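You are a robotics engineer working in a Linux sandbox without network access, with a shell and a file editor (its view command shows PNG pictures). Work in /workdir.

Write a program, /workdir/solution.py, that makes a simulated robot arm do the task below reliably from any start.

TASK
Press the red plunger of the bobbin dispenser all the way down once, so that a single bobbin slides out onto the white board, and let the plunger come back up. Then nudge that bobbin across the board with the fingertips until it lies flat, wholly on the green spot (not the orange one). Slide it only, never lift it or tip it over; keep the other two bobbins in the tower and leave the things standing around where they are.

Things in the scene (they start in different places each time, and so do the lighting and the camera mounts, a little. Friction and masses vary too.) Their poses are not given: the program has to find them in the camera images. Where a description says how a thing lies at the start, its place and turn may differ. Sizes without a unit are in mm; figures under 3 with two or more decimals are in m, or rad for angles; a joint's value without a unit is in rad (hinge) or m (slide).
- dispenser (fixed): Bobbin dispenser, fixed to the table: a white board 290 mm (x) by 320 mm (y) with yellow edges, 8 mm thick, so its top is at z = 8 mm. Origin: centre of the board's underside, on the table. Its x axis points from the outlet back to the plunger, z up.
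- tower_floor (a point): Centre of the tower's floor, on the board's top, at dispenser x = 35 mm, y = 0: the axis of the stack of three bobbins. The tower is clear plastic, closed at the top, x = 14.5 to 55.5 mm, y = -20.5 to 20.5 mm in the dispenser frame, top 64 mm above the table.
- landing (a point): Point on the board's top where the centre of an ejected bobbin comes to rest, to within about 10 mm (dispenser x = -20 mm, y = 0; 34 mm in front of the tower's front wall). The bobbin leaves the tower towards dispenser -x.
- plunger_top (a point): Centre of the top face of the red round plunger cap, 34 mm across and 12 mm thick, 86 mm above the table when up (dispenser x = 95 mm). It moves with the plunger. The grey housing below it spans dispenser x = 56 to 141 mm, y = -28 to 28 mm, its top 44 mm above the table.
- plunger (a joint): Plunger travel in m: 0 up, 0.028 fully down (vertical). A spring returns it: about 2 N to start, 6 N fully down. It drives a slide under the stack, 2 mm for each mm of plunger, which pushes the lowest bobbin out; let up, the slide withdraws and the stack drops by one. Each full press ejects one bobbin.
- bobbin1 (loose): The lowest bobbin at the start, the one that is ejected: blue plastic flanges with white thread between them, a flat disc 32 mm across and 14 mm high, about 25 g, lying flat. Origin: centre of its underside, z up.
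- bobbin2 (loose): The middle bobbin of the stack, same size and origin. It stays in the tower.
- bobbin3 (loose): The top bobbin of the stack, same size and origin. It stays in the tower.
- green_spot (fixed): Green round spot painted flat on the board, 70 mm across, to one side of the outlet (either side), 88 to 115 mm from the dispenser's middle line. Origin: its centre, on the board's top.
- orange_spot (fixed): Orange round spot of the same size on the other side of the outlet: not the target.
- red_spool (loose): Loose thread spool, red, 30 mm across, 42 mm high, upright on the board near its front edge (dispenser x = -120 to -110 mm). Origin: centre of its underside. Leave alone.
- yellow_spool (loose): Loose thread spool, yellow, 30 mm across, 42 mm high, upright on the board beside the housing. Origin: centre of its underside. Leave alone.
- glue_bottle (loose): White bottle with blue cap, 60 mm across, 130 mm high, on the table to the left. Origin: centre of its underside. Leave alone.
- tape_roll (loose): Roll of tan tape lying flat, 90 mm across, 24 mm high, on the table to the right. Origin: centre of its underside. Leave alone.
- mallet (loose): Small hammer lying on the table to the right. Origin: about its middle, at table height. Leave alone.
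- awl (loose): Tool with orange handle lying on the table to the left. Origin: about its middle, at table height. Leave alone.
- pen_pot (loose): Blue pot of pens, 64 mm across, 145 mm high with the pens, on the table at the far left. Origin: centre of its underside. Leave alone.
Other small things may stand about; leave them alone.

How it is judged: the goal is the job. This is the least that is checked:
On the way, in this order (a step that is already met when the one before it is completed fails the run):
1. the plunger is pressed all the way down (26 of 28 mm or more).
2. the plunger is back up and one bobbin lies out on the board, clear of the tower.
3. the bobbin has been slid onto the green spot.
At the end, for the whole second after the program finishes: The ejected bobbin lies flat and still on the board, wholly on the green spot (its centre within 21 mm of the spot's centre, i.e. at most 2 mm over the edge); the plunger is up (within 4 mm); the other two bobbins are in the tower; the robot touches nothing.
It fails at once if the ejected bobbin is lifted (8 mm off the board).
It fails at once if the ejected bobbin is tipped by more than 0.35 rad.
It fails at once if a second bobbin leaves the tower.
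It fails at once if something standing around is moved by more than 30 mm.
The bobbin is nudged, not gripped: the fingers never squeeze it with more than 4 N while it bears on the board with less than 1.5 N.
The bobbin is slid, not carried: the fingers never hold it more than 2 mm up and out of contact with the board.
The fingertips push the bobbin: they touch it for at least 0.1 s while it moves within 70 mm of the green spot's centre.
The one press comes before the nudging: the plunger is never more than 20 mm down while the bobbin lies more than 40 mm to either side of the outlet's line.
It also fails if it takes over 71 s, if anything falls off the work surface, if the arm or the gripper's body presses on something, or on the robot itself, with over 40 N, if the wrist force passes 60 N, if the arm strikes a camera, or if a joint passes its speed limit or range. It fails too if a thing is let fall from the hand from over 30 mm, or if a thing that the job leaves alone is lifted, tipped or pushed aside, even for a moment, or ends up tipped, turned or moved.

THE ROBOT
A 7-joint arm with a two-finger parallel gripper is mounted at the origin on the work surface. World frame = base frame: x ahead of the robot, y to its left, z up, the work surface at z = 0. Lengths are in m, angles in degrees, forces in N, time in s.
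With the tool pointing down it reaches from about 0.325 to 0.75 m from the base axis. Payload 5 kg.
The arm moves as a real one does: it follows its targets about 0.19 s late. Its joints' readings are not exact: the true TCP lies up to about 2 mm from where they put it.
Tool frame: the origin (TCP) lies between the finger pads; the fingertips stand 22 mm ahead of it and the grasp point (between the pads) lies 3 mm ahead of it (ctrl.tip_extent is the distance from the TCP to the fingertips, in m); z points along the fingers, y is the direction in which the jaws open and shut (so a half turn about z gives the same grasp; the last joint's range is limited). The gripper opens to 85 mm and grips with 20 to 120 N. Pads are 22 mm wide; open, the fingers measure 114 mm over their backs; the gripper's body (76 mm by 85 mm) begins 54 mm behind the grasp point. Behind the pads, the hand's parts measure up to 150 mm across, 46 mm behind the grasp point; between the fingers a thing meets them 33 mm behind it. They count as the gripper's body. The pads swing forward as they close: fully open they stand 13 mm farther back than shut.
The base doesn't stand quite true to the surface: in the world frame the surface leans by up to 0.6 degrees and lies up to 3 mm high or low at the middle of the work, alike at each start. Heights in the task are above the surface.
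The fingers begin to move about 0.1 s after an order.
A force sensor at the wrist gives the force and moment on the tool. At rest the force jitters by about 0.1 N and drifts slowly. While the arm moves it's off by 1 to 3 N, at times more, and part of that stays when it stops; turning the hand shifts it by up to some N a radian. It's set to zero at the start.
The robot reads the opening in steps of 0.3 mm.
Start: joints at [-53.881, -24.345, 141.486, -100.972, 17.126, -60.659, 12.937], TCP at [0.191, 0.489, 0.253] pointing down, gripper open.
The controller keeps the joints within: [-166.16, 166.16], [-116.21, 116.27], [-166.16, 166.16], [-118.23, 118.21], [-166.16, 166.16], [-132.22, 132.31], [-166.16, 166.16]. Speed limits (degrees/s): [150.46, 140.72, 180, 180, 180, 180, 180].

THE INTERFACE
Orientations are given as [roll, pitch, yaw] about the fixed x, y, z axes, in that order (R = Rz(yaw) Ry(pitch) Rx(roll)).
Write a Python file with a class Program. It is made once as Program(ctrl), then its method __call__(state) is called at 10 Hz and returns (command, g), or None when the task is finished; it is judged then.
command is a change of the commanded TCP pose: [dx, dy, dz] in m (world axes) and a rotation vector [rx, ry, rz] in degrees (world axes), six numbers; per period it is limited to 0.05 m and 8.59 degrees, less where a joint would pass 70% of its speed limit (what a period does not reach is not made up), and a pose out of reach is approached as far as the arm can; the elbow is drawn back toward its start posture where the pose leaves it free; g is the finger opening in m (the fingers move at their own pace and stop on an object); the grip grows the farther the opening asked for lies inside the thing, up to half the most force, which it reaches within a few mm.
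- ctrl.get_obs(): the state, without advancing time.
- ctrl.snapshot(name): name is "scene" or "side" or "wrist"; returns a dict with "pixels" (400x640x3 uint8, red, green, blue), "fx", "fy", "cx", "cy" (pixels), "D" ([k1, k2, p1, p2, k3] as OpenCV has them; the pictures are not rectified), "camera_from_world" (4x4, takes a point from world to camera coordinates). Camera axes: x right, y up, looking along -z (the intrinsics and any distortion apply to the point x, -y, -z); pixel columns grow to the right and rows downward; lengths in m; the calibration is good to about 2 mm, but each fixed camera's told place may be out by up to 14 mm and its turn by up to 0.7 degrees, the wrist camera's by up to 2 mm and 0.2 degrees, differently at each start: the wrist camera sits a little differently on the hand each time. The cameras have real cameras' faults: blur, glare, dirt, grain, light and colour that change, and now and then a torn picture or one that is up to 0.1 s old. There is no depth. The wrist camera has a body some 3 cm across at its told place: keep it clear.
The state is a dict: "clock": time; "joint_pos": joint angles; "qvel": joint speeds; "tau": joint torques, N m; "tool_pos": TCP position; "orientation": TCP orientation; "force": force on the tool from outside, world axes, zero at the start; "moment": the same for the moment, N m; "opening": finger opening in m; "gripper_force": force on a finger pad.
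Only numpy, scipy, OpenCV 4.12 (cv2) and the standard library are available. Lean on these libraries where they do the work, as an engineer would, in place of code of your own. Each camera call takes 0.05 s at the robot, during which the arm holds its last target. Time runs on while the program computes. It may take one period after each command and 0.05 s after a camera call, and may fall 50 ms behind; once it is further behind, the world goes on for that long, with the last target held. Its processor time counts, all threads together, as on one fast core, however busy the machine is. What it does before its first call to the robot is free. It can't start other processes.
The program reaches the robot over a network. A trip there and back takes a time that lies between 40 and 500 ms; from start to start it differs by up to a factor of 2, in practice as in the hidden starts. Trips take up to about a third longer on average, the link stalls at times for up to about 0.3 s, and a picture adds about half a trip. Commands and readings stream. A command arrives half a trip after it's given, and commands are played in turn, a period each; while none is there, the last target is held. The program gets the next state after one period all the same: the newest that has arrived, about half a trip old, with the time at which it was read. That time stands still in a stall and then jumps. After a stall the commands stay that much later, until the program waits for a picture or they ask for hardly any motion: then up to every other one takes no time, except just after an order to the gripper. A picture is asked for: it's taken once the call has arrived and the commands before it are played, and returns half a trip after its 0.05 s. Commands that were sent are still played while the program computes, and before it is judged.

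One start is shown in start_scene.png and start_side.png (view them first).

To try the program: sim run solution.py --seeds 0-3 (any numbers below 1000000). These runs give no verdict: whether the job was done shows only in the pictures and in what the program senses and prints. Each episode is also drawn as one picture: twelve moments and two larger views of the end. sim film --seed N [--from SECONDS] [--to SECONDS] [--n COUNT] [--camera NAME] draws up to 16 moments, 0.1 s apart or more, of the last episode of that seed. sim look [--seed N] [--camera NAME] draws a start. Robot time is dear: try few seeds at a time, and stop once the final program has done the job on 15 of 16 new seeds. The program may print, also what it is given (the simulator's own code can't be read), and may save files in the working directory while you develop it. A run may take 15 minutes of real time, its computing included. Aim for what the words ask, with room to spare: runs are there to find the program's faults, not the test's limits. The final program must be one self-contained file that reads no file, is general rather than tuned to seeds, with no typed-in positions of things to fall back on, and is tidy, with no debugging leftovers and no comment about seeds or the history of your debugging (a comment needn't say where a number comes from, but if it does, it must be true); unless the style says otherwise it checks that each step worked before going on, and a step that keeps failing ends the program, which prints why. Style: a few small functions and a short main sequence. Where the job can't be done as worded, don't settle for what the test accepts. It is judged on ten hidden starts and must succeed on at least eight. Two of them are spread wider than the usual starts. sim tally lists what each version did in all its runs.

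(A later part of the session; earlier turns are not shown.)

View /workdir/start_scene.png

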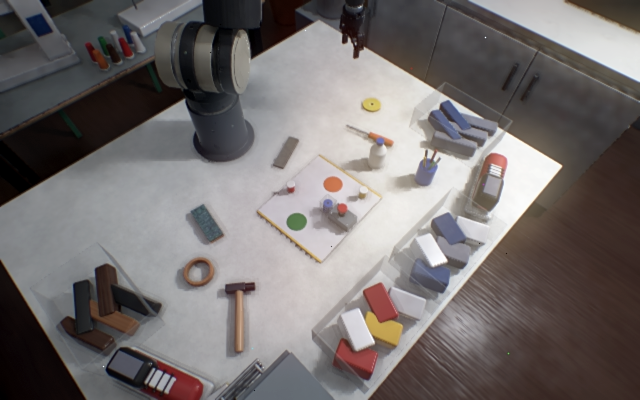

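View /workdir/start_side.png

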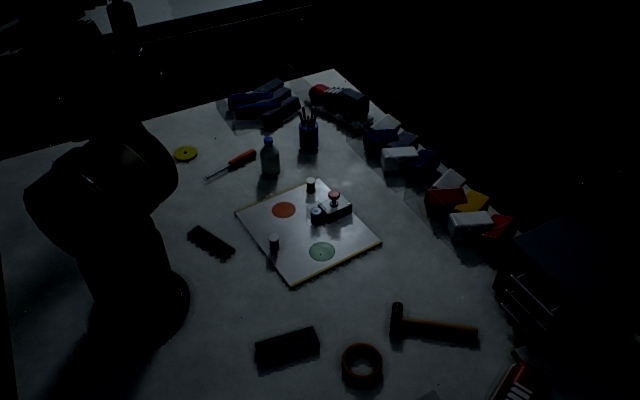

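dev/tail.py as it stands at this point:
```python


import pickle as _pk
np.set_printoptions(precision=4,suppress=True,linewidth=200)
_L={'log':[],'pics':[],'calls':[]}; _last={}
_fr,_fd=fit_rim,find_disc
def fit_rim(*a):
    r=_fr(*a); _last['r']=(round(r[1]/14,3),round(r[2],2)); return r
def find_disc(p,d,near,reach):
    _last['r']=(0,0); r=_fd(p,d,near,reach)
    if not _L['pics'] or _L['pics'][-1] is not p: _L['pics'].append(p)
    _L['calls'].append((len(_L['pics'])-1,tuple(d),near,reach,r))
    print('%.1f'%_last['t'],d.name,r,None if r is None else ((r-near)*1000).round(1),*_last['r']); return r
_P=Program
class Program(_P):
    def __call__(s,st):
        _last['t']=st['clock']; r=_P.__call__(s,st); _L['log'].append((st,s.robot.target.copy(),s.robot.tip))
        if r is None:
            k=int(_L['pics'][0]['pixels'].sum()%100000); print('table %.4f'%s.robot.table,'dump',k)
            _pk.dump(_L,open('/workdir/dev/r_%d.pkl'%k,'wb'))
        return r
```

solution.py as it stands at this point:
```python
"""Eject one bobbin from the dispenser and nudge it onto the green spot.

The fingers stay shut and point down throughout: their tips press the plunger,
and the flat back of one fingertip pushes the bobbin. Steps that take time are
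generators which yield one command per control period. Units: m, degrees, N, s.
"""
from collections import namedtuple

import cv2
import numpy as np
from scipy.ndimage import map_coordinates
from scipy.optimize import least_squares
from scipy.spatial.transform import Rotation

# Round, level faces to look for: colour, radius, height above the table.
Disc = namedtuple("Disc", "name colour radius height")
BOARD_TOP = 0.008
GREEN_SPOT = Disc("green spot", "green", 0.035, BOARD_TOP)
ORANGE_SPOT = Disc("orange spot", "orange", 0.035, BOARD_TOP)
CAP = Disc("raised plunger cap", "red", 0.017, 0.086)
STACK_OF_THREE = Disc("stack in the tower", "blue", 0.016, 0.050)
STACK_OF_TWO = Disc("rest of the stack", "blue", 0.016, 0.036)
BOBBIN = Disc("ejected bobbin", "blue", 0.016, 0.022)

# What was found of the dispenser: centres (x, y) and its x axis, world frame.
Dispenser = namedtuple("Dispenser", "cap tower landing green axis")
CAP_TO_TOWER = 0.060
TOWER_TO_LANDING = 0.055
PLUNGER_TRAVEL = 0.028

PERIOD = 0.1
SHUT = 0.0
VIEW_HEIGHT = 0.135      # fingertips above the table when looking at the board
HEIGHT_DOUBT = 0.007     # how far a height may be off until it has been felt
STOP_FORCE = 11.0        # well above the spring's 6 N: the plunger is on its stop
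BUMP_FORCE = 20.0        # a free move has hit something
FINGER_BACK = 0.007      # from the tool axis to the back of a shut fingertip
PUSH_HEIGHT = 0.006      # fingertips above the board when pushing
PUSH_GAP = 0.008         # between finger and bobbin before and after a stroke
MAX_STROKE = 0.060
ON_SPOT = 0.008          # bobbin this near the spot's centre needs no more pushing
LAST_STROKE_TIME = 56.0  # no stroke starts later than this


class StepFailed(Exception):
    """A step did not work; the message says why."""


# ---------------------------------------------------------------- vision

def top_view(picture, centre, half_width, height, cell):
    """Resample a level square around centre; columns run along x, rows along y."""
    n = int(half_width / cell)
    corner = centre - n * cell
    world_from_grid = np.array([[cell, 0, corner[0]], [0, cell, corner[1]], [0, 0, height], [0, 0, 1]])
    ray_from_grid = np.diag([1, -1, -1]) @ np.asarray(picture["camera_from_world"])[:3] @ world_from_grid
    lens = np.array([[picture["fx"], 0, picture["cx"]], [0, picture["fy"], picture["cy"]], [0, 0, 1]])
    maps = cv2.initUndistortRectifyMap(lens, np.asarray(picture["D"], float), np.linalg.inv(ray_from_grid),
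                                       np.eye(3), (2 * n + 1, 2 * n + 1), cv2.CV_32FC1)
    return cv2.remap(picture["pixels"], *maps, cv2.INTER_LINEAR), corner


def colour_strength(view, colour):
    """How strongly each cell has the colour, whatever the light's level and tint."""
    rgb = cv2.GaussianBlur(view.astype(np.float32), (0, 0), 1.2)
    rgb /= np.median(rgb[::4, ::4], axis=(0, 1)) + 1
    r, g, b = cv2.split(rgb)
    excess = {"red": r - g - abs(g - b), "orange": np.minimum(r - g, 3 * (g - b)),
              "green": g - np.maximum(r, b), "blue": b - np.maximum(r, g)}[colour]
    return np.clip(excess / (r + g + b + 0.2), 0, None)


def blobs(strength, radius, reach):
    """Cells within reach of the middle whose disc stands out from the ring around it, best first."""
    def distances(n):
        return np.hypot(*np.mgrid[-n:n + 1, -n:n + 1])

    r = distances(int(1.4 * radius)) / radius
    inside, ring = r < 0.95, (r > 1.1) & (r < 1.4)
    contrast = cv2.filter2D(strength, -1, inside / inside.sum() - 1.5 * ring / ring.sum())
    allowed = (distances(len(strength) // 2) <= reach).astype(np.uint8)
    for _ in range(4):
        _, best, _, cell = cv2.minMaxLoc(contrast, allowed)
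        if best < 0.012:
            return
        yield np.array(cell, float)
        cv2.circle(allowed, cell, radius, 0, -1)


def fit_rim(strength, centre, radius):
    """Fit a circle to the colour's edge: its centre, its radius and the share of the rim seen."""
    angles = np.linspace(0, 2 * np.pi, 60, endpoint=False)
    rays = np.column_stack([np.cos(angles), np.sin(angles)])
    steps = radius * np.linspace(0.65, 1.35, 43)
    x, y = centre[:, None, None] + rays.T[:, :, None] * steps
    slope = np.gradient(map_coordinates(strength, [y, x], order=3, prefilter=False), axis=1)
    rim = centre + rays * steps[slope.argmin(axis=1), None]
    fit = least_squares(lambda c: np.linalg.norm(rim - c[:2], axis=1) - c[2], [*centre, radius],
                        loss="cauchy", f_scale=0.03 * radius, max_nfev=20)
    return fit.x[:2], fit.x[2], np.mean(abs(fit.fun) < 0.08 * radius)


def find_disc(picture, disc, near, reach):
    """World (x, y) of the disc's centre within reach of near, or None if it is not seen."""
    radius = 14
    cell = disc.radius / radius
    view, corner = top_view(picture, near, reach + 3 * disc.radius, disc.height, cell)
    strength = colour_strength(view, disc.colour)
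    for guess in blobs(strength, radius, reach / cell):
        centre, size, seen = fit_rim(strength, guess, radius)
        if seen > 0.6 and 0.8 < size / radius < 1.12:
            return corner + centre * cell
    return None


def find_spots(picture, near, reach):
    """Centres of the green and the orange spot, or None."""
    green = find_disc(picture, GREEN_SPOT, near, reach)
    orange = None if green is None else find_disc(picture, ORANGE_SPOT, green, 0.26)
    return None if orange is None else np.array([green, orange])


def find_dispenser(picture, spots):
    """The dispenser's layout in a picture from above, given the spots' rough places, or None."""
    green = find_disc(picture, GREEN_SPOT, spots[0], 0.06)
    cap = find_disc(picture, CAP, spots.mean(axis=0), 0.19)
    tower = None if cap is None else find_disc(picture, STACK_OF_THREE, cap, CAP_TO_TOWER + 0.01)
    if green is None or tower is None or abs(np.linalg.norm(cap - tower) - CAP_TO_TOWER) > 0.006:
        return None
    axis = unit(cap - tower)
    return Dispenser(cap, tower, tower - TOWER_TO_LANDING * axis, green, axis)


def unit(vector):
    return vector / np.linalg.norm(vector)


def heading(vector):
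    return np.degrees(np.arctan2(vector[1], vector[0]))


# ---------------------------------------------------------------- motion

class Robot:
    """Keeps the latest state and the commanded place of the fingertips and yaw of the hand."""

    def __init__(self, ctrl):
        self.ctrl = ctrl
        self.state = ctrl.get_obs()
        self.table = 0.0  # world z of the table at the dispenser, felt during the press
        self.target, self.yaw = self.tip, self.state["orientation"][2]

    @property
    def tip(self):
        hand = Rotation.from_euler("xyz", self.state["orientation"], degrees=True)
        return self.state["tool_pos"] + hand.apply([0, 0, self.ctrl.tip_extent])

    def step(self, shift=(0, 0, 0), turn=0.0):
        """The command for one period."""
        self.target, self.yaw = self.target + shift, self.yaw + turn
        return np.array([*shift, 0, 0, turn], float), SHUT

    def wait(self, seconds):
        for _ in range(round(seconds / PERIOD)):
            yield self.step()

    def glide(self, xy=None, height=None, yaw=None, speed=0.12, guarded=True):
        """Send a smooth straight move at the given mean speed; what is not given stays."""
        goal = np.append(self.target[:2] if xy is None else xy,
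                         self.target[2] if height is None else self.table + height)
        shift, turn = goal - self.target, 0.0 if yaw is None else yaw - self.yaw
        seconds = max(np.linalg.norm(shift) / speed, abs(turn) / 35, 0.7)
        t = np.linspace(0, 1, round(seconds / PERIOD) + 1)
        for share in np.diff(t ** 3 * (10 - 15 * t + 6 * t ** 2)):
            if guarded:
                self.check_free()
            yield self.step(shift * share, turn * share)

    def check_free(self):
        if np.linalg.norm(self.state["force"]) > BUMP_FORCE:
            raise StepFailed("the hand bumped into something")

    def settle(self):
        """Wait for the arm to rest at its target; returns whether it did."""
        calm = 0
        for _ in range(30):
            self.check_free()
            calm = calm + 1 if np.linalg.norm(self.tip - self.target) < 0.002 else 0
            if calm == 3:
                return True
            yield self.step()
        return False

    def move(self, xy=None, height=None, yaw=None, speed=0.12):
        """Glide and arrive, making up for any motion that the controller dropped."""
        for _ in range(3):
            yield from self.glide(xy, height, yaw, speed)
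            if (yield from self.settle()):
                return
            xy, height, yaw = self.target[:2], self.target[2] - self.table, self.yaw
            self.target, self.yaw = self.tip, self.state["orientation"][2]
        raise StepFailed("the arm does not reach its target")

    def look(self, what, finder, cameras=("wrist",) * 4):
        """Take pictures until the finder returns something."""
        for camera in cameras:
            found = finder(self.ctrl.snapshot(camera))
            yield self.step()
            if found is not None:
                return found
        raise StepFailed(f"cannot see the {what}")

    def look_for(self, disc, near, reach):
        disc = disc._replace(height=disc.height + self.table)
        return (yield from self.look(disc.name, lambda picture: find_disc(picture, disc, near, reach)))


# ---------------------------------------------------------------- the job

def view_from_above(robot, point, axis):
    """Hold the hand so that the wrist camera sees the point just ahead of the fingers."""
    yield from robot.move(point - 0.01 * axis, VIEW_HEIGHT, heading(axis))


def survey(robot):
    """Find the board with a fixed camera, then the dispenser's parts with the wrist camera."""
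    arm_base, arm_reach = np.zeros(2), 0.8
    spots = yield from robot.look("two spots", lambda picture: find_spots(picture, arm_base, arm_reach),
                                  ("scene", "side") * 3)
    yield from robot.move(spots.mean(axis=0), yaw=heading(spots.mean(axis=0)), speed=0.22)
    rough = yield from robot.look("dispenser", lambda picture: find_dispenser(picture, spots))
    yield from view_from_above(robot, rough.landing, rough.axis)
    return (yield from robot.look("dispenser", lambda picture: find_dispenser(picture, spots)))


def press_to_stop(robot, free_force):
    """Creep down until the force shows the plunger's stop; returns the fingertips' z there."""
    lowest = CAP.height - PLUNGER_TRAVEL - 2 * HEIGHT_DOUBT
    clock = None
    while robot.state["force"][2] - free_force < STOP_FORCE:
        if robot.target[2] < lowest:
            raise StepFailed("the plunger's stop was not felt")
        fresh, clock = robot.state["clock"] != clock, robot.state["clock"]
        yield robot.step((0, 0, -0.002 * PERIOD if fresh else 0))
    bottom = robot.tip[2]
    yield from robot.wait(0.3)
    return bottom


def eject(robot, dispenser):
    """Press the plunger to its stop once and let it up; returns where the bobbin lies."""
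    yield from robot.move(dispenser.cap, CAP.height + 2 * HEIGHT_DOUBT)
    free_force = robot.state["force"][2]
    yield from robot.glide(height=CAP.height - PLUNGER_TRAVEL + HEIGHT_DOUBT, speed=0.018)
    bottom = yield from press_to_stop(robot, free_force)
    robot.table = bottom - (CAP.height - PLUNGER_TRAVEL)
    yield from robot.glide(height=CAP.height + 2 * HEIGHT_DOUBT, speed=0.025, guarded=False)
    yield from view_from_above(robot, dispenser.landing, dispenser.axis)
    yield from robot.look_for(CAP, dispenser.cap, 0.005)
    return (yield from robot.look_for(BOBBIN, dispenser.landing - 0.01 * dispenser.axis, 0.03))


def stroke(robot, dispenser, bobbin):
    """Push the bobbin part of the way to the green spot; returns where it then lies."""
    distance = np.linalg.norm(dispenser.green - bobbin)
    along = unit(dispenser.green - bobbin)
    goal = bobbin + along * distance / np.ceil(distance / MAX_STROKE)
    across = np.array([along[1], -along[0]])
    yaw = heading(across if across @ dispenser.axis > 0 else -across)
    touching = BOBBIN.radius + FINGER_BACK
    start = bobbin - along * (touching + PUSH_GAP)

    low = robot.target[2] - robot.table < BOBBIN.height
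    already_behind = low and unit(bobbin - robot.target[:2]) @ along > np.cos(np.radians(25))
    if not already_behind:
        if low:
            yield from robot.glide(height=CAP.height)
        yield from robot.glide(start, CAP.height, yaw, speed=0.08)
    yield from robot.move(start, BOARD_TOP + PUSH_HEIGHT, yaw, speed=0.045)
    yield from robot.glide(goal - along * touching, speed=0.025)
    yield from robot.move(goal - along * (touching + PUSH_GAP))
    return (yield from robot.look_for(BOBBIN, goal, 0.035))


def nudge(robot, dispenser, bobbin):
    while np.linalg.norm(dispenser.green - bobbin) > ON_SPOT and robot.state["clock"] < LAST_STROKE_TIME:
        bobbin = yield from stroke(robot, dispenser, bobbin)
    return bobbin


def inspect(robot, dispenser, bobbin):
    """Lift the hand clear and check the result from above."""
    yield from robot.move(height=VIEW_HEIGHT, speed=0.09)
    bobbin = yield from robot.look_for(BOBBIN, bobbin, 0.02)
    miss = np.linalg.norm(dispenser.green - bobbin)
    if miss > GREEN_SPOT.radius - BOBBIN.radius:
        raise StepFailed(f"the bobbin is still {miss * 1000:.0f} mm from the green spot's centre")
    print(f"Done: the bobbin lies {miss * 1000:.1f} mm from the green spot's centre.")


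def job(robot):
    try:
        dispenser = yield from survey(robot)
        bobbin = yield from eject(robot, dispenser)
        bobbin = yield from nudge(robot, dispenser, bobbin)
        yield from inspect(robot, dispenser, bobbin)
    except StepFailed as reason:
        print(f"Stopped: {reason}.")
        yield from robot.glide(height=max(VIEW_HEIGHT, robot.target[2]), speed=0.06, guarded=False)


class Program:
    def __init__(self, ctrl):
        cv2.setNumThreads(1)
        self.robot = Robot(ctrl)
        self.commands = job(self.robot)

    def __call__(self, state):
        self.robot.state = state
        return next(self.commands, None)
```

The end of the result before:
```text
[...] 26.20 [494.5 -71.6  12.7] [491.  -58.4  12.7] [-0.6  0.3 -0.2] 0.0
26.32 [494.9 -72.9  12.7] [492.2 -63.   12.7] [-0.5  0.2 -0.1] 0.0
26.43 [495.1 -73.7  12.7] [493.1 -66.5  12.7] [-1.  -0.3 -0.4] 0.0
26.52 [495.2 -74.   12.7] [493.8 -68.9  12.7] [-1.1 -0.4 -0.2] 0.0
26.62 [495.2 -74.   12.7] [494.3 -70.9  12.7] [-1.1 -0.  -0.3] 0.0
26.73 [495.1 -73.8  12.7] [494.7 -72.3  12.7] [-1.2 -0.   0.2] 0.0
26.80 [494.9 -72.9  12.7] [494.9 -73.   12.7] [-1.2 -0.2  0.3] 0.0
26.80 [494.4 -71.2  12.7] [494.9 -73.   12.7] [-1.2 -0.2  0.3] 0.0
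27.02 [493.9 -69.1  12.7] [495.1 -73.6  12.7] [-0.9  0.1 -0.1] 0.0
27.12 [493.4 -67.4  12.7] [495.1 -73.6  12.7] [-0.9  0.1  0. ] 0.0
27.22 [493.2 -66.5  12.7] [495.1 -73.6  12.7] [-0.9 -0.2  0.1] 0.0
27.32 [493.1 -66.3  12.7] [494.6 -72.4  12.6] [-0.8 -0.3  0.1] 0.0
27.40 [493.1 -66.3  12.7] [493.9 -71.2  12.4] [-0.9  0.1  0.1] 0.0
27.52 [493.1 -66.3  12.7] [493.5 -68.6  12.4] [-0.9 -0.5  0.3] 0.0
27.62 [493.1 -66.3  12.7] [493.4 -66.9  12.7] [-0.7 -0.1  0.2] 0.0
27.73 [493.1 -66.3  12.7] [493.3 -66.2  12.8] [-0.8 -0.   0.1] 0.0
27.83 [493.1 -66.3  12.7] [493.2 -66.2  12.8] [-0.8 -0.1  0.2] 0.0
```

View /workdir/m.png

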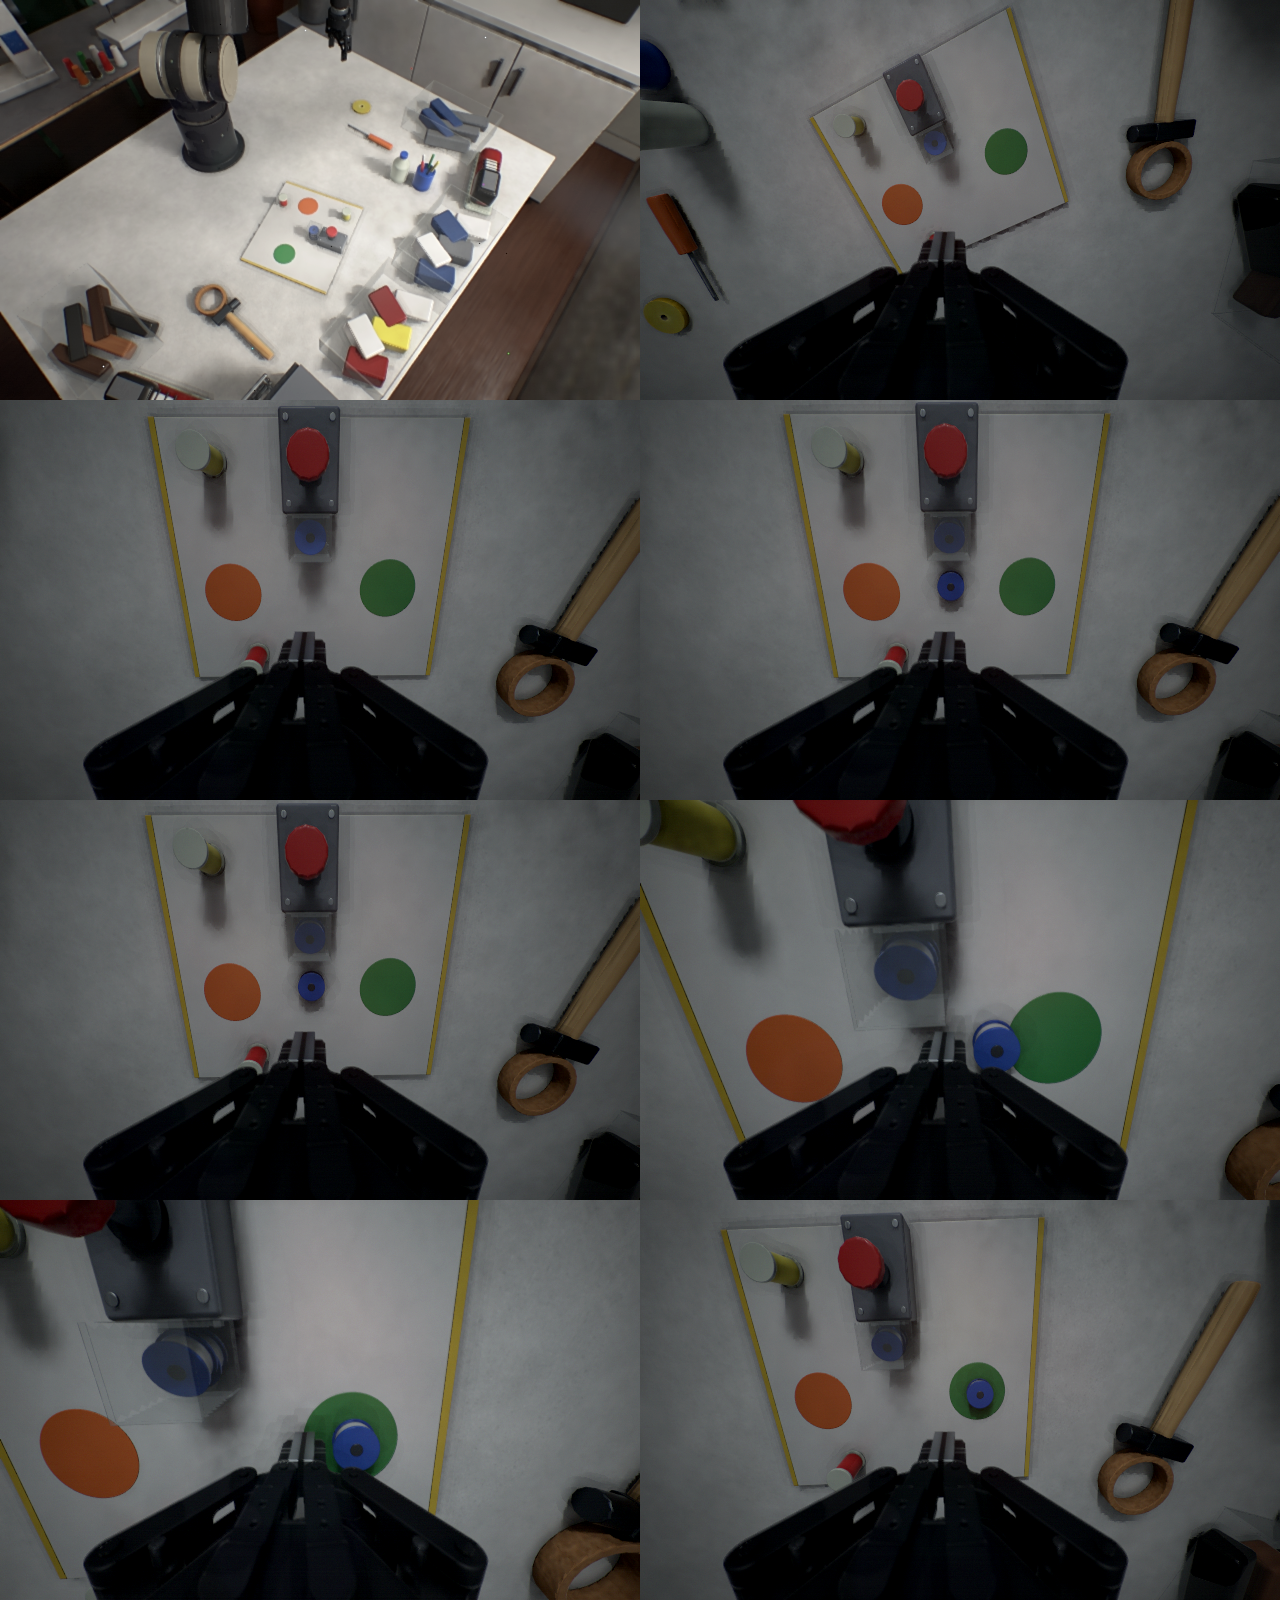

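```bash
cd /workdir; python3 - <<'E'
import pickle,numpy as np
np.set_printoptions(precision=1,suppress=True,linewidth=200)
L=pickle.load(open('dev/r_38978.pkl','rb'))
for st,t,tip in L['log'][:66:3]: print('%.2f'%st['clock'],(tip-t)*1000,st['orientation'],st['qvel'],st['joint_pos'])
s=open('solution.py').read()
def between(a,b,new):
    global s
    i=s.index(a); j=s.index(b,i); s=s[:i]+new+s[j:]
between('CAP = Disc','class StepFailed','''CAP = Disc("plunger cap", "red", 0.017, 0.086)
BOBBIN = Disc("ejected bobbin", "blue", 0.016, 0.022)

# What was found of the dispenser: centres (x, y) and its x axis, world frame.
Dispenser = namedtuple("Dispenser", "cap landing green axis")
CAP_TO_LANDING = 0.115
PLUNGER_TRAVEL = 0.028

PERIOD = 0.1
SHUT = 0.0
VIEW_HEIGHT = 0.135      # fingertips above the table when looking at the whole board
HOVER_HEIGHT = 0.075     # fingertips between strokes: above the tower and the spools
PUSH_HEIGHT = BOARD_TOP + 0.006
FEEL_SPEED = 0.006       # down onto the cap
CREEP_SPEED = 0.0006     # onto the plunger's stop, which is stiff and is felt late
STOP_FORCE = 10.0        # well above the spring's 6 N: the plunger is on its stop
BUMP_FORCE = 20.0        # a free move has hit something
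FINGER_BACK = 0.009      # from the tool axis to the back of a shut fingertip
PUSH_GAP = 0.009         # between finger and bobbin before and after a stroke
MAX_STROKE = 0.065
ON_SPOT = 0.008          # a bobbin this near the spot's centre needs no more pushing
LAST_STROKE_TIME = 56.0  # no stroke starts later than this


''')
between('    slope = np.gradient','    rim = centre','''    # The running minimum hides what lies beyond the first edge, such as a bobbin's lower flange.
    profiles = np.minimum.accumulate(map_coordinates(strength, [y, x], order=3, prefilter=False), axis=1)
    slope = np.gradient(profiles, axis=1)
''')
between('def find_dispenser','def unit','''def find_dispenser(picture, green_guess):
    """The dispenser's layout in a picture from above, or None. The outlet lies between the spots."""
    spots = find_spots(picture, green_guess, 0.06)
    if spots is None:
        return None
    middle = spots.mean(axis=0)
    cap = find_disc(picture, CAP, middle, 0.18)
    if cap is None:
        return None
    axis = unit(cap - middle)
    if abs(axis @ unit(spots[0] - spots[1])) > 0.4:
        return None
    return Dispenser(cap, cap - CAP_TO_LANDING * axis, spots[0], axis)


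''')
between('class Robot','class Program','''class Robot:
    """Keeps the latest state, and the commanded place of the fingertips and turn of the hand."""

    def __init__(self, ctrl):
        self.ctrl = ctrl
        self.state = ctrl.get_obs()
        self.table = 0.0  # world z of the table at the dispenser, felt during the press
        self.adopt_pose()

    @property
    def hand(self):
        return Rotation.from_euler("xyz", self.state["orientation"], degrees=True)

    @property
    def tip(self):
        return self.state["tool_pos"] + self.hand.apply([0, 0, self.ctrl.tip_extent])

    def adopt_pose(self):
        """Take the resting arm's pose as the commanded one."""
        self.target, self.target_hand = self.tip, self.hand

    def step(self, shift=(0, 0, 0), turn=(0, 0, 0)):
        """The command for one period."""
        self.target = self.target + shift
        self.target_hand = Rotation.from_rotvec(turn, degrees=True) * self.target_hand
        return np.array([*shift, *turn], float), SHUT

    def wait(self, seconds):
        for _ in range(round(seconds / PERIOD)):
            yield self.step()

    def check_free(self):
        if np.linalg.norm(self.state["force"]) > BUMP_FORCE:
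            raise StepFailed("the hand bumped into something")

    def glide(self, xy=None, height=None, yaw=None, speed=0.10, guarded=True):
        """Send a smooth straight move at the given mean speed; what is not given stays."""
        goal = np.append(self.target[:2] if xy is None else xy,
                         self.target[2] if height is None else self.table + height)
        hand = self.target_hand if yaw is None else Rotation.from_euler("xyz", [180, 0, yaw], degrees=True)
        shift, turn = goal - self.target, (hand * self.target_hand.inv()).as_rotvec(degrees=True)
        seconds = max(np.linalg.norm(shift) / speed, np.linalg.norm(turn) / 35, 0.6)
        t = np.linspace(0, 1, round(seconds / PERIOD) + 1)
        for share in np.diff(t ** 3 * (10 - 15 * t + 6 * t ** 2)):
            if guarded:
                self.check_free()
            yield self.step(shift * share, turn * share)

    def settle(self):
        """Wait for the arm to rest at its target; returns whether it did."""
        calm = 0
        for _ in range(25):
            self.check_free()
            calm = calm + 1 if np.linalg.norm(self.tip - self.target) < 0.002 else 0
            if calm == 3:
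                return True
            yield self.step()
        return False

    def move(self, xy=None, height=None, yaw=None, speed=0.10):
        """Glide and arrive, making up for any motion that the controller dropped."""
        for _ in range(3):
            yield from self.glide(xy, height, yaw, speed)
            if (yield from self.settle()):
                return
            xy, height = self.target[:2], self.target[2] - self.table
            self.adopt_pose()
        raise StepFailed("the arm does not reach its target")

    def lower_until(self, felt, what, speed, depth):
        """Go down until felt(state); returns the last z of the fingertips before that."""
        lowest, last_free, clock = self.target[2] - depth, self.tip[2], None
        while not felt(self.state):
            if self.target[2] < lowest:
                raise StepFailed(f"cannot feel the {what}")
            stalled = self.state["clock"] == clock
            last_free, clock = self.tip[2], self.state["clock"]
            yield self.step((0, 0, 0 if stalled else -speed * PERIOD))
        return last_free

    def look(self, what, finder):
        """What the finder sees with the wrist camera; other, higher viewpoints get round glare and dirt."""
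        for shift in (None, None, (-0.02, 0), (0, 0.03), (0, -0.06)):
            if shift is not None:
                yield from self.move(self.target[:2] + shift, self.target[2] - self.table + 0.02)
            found = finder(self.ctrl.snapshot("wrist"))
            yield self.step()
            if found is not None:
                return found
        raise StepFailed(f"cannot see the {what}")


# ---------------------------------------------------------------- the job

def locate_spots(robot):
    """Rough places of the two spots, from a fixed camera, anywhere within the arm's reach."""
    for camera in ("scene", "side") * 3:
        spots = find_spots(robot.ctrl.snapshot(camera), np.zeros(2), 0.8)
        yield robot.step()
        if spots is not None:
            return spots
    raise StepFailed("cannot see the board's two spots")


def locate_bobbin(robot, near, reach):
    disc = BOBBIN._replace(height=robot.table + BOBBIN.height)
    return (yield from robot.look(disc.name, lambda picture: find_disc(picture, disc, near, reach)))


def view_outlet(robot, dispenser):
    """Hold the hand so that the wrist camera sees the landing, the spots and the cap."""
    yield from robot.move(dispenser.landing - 0.01 * dispenser.axis, VIEW_HEIGHT, heading(dispenser.axis))


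def survey(robot):
    """Travel level to above the board, then find the dispenser from there and again from closer."""
    green, orange = yield from locate_spots(robot)
    middle = (green + orange) / 2
    yield from robot.move(middle, yaw=heading(middle), speed=0.17)
    rough = yield from robot.look("dispenser", lambda picture: find_dispenser(picture, green))
    yield from view_outlet(robot, rough)
    return (yield from robot.look("dispenser", lambda picture: find_dispenser(picture, rough.green)))


def press_plunger(robot, dispenser):
    """Feel for the cap, press it to its stop once, and feel that it follows the fingers back up."""
    yield from robot.move(dispenser.cap, CAP.height + 0.012)
    yield from robot.wait(0.5)
    robot.adopt_pose()
    free_wrist, free_pad = robot.state["force"][2], robot.state["gripper_force"]

    def on_cap(state):
        return state["gripper_force"] - free_pad > 0.3 or state["force"][2] - free_wrist > 1.5

    def on_stop(state):
        return state["force"][2] - free_wrist > STOP_FORCE

    top = yield from robot.lower_until(on_cap, "plunger cap", FEEL_SPEED, 0.026)
    yield from robot.move(height=top - robot.table - PLUNGER_TRAVEL + 0.0012, speed=0.015)
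    bottom = yield from robot.lower_until(on_stop, "plunger's stop", CREEP_SPEED, 0.010)
    robot.table = bottom + PLUNGER_TRAVEL - CAP.height

    yield from robot.glide(height=CAP.height - 0.002, speed=0.015, guarded=False)
    yield from robot.settle()
    if not on_cap(robot.state):
        raise StepFailed("the plunger did not come back up")
    yield from robot.glide(height=CAP.height + 0.015)


def find_ejected(robot, dispenser):
    yield from view_outlet(robot, dispenser)
    return (yield from locate_bobbin(robot, dispenser.landing - 0.015 * dispenser.axis, 0.035))


def stroke(robot, dispenser, bobbin):
    """Push the bobbin one stroke towards the green spot; returns where it then lies."""
    distance = np.linalg.norm(dispenser.green - bobbin)
    along = unit(dispenser.green - bobbin)
    goal = bobbin + along * distance / np.ceil(distance / MAX_STROKE)
    across = np.array([along[1], -along[0]])
    yaw = heading(across if across @ dispenser.axis > 0 else -across)
    touching = along * (BOBBIN.radius + FINGER_BACK)
    clear = touching + along * PUSH_GAP

    yield from robot.glide(bobbin - clear, HOVER_HEIGHT, yaw, speed=0.07)
    yield from robot.move(height=PUSH_HEIGHT, yaw=yaw, speed=0.045)
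    yield from robot.glide(goal - touching, speed=0.028)
    yield from robot.glide(goal - clear)
    yield from robot.move(height=HOVER_HEIGHT, speed=0.06)
    return (yield from locate_bobbin(robot, goal, 0.035))


def nudge(robot, dispenser, bobbin):
    """Stroke until the bobbin is well inside the green spot; returns how far it is from the centre."""
    while np.linalg.norm(dispenser.green - bobbin) > ON_SPOT and robot.state["clock"] < LAST_STROKE_TIME:
        bobbin = yield from stroke(robot, dispenser, bobbin)
    miss = np.linalg.norm(dispenser.green - bobbin)
    if miss > GREEN_SPOT.radius - BOBBIN.radius:
        raise StepFailed(f"time is up with the bobbin {miss * 1000:.0f} mm from the green spot's centre")
    return miss


def job(robot):
    try:
        dispenser = yield from survey(robot)
        yield from press_plunger(robot, dispenser)
        bobbin = yield from find_ejected(robot, dispenser)
        miss = yield from nudge(robot, dispenser, bobbin)
        print(f"Done: the bobbin lies {miss * 1000:.1f} mm from the green spot's centre.")
    except StepFailed as reason:
        print(f"Stopped: {reason}.")
        yield from robot.glide(height=max(VIEW_HEIGHT, robot.target[2]), speed=0.06, guarded=False)


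''')
open('solution.py','w').write(s)
t=open('dev/tail.py').read()
t=t.replace("_P=Program","""_lu=Robot.lower_until
def _l(s,f,w,*a):
    t=s.state['clock']; r=yield from _lu(s,f,w,*a); print('%.1f-%.1f'%(t,s.state['clock']),w,'z=%.1f'%(r*1000),s.state['force'].round(1),round(s.state['gripper_force'],1)); return r
Robot.lower_until=_l
_P=Program""")
open('dev/tail.py','w').write(t)
E
cat solution.py dev/tail.py > dev/dbg.py; sim run dev/dbg.py --seeds 2-5
```

```text
0.00 [0. 0. 0.] [-180.     0.    68.6] [-0.2 -0.   0.3  0.2  0.1  0.2  0.1] [ -53.9  -24.3  141.5 -101.    17.1  -60.7   12.9]
0.54 [-3.1  5.7  0. ] [-180.     0.    68.6] [-0.2  0.1 -0.  -0.3 -0.  -0.   0. ] [ -53.9  -24.3  141.5 -101.    17.1  -60.7   12.9]
0.84 [-19.2  35.6  -0.1] [180.    0.   68.3] [ 1.4  2.6 -2.7 -5.  -1.3  1.6  2. ] [ -53.8  -24.1  141.3 -101.3   17.1  -60.6   13.1]
1.15 [-43.2  80.   -0.2] [179.9   0.   65.2] [  7.6  14.7 -13.1 -19.5  -5.5   5.7  10.3] [ -52.5  -21.7  139.1 -105.    16.2  -59.4   14.9]
1.44 [-65.  122.9   1. ] [179.7  -0.1  58. ] [ 22.5  30.6 -38.8 -32.2 -15.9   6.   16.5] [ -48.7  -15.2  132.4 -112.8   12.9  -57.5   19.7]
1.75 [-87.3 149.6  -0.7] [-178.     0.9   47.2] [-32.5 -77.5 -66.2  -3.1  76.3 -17.  -89.9] [ -45.2  -21.   108.6 -117.8   26.2  -58.3    2.9]
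2.04 [-80.4 146.5  -1. ] [178.7   0.5  32.8] [-69.8 -36.3 -20.8   0.2  33.3 -18.4 -47.2] [ -62.5  -40.1   96.7 -118.    43.5  -64.9  -19. ]
2.34 [-65.5 121.9  -0.5] [179.7   0.2  18.2] [-58.4  10.1  12.9   9.5  -4.8   2.2   3.6] [ -81.3  -41.8   96.4 -116.7   45.9  -66.3  -23.6]
2.64 [-41.5  78.1   0.3] [-179.7    0.     6. ] [-50.9  -1.   18.   18.   -3.6   0.   10.5] [ -98.2  -40.5  101.5 -112.3   44.5  -66.   -21. ]
2.93 [-17.5  31.2   0.2] [-179.9   -0.    -2. ] [-29.1  -2.2  12.6  13.7  -2.7  -1.5   9.7] [-110.   -41.2  106.  -107.4   43.8  -66.5  -18. ]
3.24 [-4.4  5.9 -0.3] [-180.     0.2   -5.5] [-6.1  3.2  7.5  3.5 -5.1  1.2  7. ] [-115.3  -41.   109.1 -104.8   42.5  -66.6  -15.3]
3.54 [-1.  4. -0.] [-180.     0.1   -5.7] [-0.   4.8  4.2  0.1 -5.   2.9  5.3] [-115.7  -39.7  110.7 -104.5   41.   -65.8  -13.5]
3.85 [-1.1  2.5 -0.3] [180.    0.1  -5.9] [ 0.1  4.1  3.6 -1.  -4.6  2.4  4.6] [-115.7  -38.4  111.9 -104.8   39.4  -65.   -12. ]
4.15 [-1.2  2.  -0.4] [180.    0.1  -6. ] [ 0.7  3.8  3.3 -0.9 -4.1  2.   4.2] [-115.6  -37.2  112.9 -105.1   38.1  -64.4  -10.6]
4.44 [-1.2  2.4 -0.4] [180.    0.1  -5.9] [ 0.3  3.4  2.9 -0.7 -3.8  1.9  4. ] [-115.5  -36.1  113.8 -105.3   37.   -63.8   -9.4]
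4.72 [-1.2  2.3 -0.4] [180.    0.1  -5.9] [ 0.3  3.1  2.5 -0.7 -3.4  1.5  3.5] [-115.4  -35.3  114.6 -105.6   36.   -63.4   -8.4]
5.04 [-1.2  2.4 -0.4] [180.    0.1  -5.9] [ 0.1  2.7  2.3 -0.5 -3.1  1.2  3.3] [-115.4  -34.3  115.4 -105.8   34.9  -62.9   -7.3]
5.34 [-1.2  2.4 -0.4] [180.    0.1  -5.9] [ 0.2  2.4  2.1 -0.7 -2.8  1.2  3.1] [-115.3  -33.6  116.1 -106.    34.   -62.6   -6.3]
5.62 [-1.2  2.4 -0.4] [180.    0.1  -5.9] [ 0.1  2.2  2.  -0.5 -2.5  0.8  2.7] [-115.3  -32.9  116.7 -106.1   33.3  -62.3   -5.6]
5.93 [-1.2  2.4 -0.4] [180.    0.1  -5.9] [-0.1  2.   2.1 -0.4 -2.5  1.1  2.6] [-115.3  -32.3  117.3 -106.3   32.5  -62.    -4.7]
6.25 [-0.2  0.3 -0.1] [180.    0.1  -5.9] [ 0.   2.   1.9 -0.5 -2.1  0.9  2.1] [-115.3  -31.6  117.9 -106.4   31.8  -61.7   -4. ]
6.54 [-1.   2.2 -0.4] [180.    0.1  -5.9] [-0.2  1.7  1.6 -0.2 -1.9  0.5  2.1] [-115.3  -31.1  118.4 -106.5   31.2  -61.5   -3.3]
seed 2: ran (40.09 s)
  peaks (forces smoothed over 0.04 s; joint_speed as a share of its limit): {'wrist_N': 14.96, 'joint_speed': 0.4}
  printed:
    0.0 green spot [0.5533 0.1376] [553.3 137.6] 0.917 1.0
    0.0 orange spot [ 0.5707 -0.0651] [  17.4 -202.7] 0.933 1.0
    4.3 green spot [0.5572 0.1231] [  3.9 -14.5] 0.947 1.0
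    4.3 orange spot [ 0.5752 -0.0767] [  18.  -199.8] 0.959 1.0
    4.3 plunger cap [0.6711 0.0282] [104.9   5.1] 0.935 1.0
    6.5 green spot [0.5572 0.1228] [ 0.  -0.2] 0.95 1.0
    6.5 orange spot [ 0.5748 -0.0768] [  17.6 -199.6] 0.957 1.0
    6.5 plunger cap [0.6702 0.0275] [104.2   4.5] 0.934 1.0
    9.4-12.0 plunger cap z=86.0 [-0.6 -0.3  1.6] 0.7
    13.9-18.2 plunger's stop z=57.3 [-2.2  1.5 10.6] 5.2
    22.8 ejected bobbin [0.5576 0.0208] [17.2 -1.2] 0.983 1.0
    30.4 ejected bobbin [0.557  0.0729] [-0.4  1.1] 0.98 0.97
    38.1 ejected bobbin [0.5569 0.1241] [-0.3  1.3] 1.005 0.87
    Done: the bobbin lies 1.3 mm from the green spot's centre.
    table -0.0007 dump 43452
seed 3: ran (39.32 s)
  peaks (forces smoothed over 0.04 s; joint_speed as a share of its limit): {'wrist_N': 15.21, 'joint_speed': 0.47}
  printed:
    0.0 green spot [ 0.527  -0.0153] [527.  -15.3] 0.91 1.0
    0.0 orange spot [ 0.5402 -0.2333] [  13.2 -218. ] 0.926 1.0
    4.8 green spot [ 0.5253 -0.0105] [-1.7  4.8] 0.941 1.0
    4.8 orange spot [ 0.539  -0.2298] [  13.8 -219.3] 0.958 1.0
    4.8 plunger cap [ 0.6502 -0.1102] [118.1   9.9] 0.946 1.0
    6.7 green spot [ 0.5253 -0.0108] [-0.  -0.4] 0.94 1.0
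    6.7 orange spot [ 0.5389 -0.2297] [  13.6 -218.8] 0.948 1.0
    6.7 plunger cap [ 0.6497 -0.1102] [117.6  10.1] 0.929 1.0
    9.6-12.3 plunger cap z=84.3 [-0.2 -0.2  1.4] 0.7
    14.2-18.1 plunger's stop z=56.1 [-1.2  1.6 10.3] 5.1
    22.7 ejected bobbin [ 0.537 -0.116] [16.8  5.3] 1.002 1.0
    30.3 ejected bobbin [ 0.53   -0.0619] [-1.1  1.5] 0.975 0.83
    37.4 ejected bobbin [ 0.526  -0.0092] [0.8 1.7] 1.044 0.9
    Done: the bobbin lies 1.8 mm from the green spot's centre.
    table -0.0019 dump 40571
seed 4: ran (39.17 s)
  peaks (forces smoothed over 0.04 s; joint_speed as a share of its limit): {'wrist_N': 17.13, 'joint_speed': 0.4}
  printed:
    0.0 green spot [ 0.5407 -0.0832] [540.7 -83.2] 0.912 1.0
    0.0 orange spot [0.6126 0.1149] [ 71.9 198.1] 0.945 1.0
    4.5 green spot [ 0.558  -0.0835] [17.4 -0.4] 0.93 1.0
    4.5 orange spot [0.6292 0.1118] [ 71.1 195.4] 0.965 1.0
    4.5 plunger cap [ 0.6875 -0.0238] [ 93.9 -38. ] 0.944 1.0
    6.6 green spot [ 0.5576 -0.0841] [-0.5 -0.6] 0.926 1.0
    6.6 orange spot [0.6286 0.1109] [ 71. 195.] 0.959 1.0
    6.6 plunger cap [ 0.6862 -0.025 ] [ 93.1 -38.4] 0.936 1.0
    9.9-12.6 plunger cap z=85.1 [0.  1.5 1.6] 0.7
    14.5-17.8 plunger's stop z=56.9 [-1.7  4.  10.6] 5.2
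    22.5 ejected bobbin [0.5789 0.0078] [ 12.9 -16.7] 0.997 1.0
    30.0 ejected bobbin [ 0.5688 -0.0406] [ 0.6 -2.5] 1.017 0.87
    37.1 ejected bobbin [ 0.5574 -0.0861] [-0.2 -2. ] 1.021 0.95
    Done: the bobbin lies 2.1 mm from the green spot's centre.
    table -0.0011 dump 73362
seed 5: ran (37.23 s, 0.05 s of it while the program computed)
  peaks (forces smoothed over 0.04 s; joint_speed as a share of its limit): {'wrist_N': 15.8, 'joint_speed': 0.35}
  printed:
    0.0 green spot [0.5077 0.179 ] [507.7 179. ] 0.883 1.0
    0.0 orange spot [ 0.4673 -0.0187] [ -40.4 -197.7] 0.928 1.0
    4.1 green spot [0.5152 0.1874] [7.6 8.4] 0.929 1.0
    4.1 orange spot [ 0.4742 -0.0089] [ -41.  -196.3] 0.927 1.0
    4.1 plunger cap [0.6138 0.0693] [119.1 -19.9] 0.949 1.0
    6.1 green spot [0.5147 0.1863] [-0.5 -1.1] 0.93 1.0
    6.1 orange spot [ 0.4738 -0.01  ] [ -41.  -196.3] 0.943 1.0
    6.1 plunger cap [0.613 0.068] [118.8 -20.1] 0.942 0.98
    9.1-11.7 plunger cap z=86.0 [ 0.5 -0.1  1.8] 0.7
    13.6-16.0 plunger's stop z=57.6 [ 0.6  2.5 10.5] 5.2
    20.8 ejected bobbin [0.5012 0.0853] [16.4 -4.4] 0.995 1.0
    28.3 ejected bobbin [0.5091 0.1359] [1.1 0.1] 1.044 0.92
    35.3 ejected bobbin [0.5139 0.187 ] [-0.8  0.7] 1.044 0.83
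    Done: the bobbin lies 1.1 mm from the green spot's centre.
    table -0.0004 dump 22741
seed 2 drawn, picture: /workdir/pics/film_8_2.png
seed 3 drawn, picture: /workdir/pics/film_8_3.png
seed 4 drawn, picture: /workdir/pics/film_8_4.png
seed 5 drawn, picture: /workdir/pics/film_8_5.png
4 run
```

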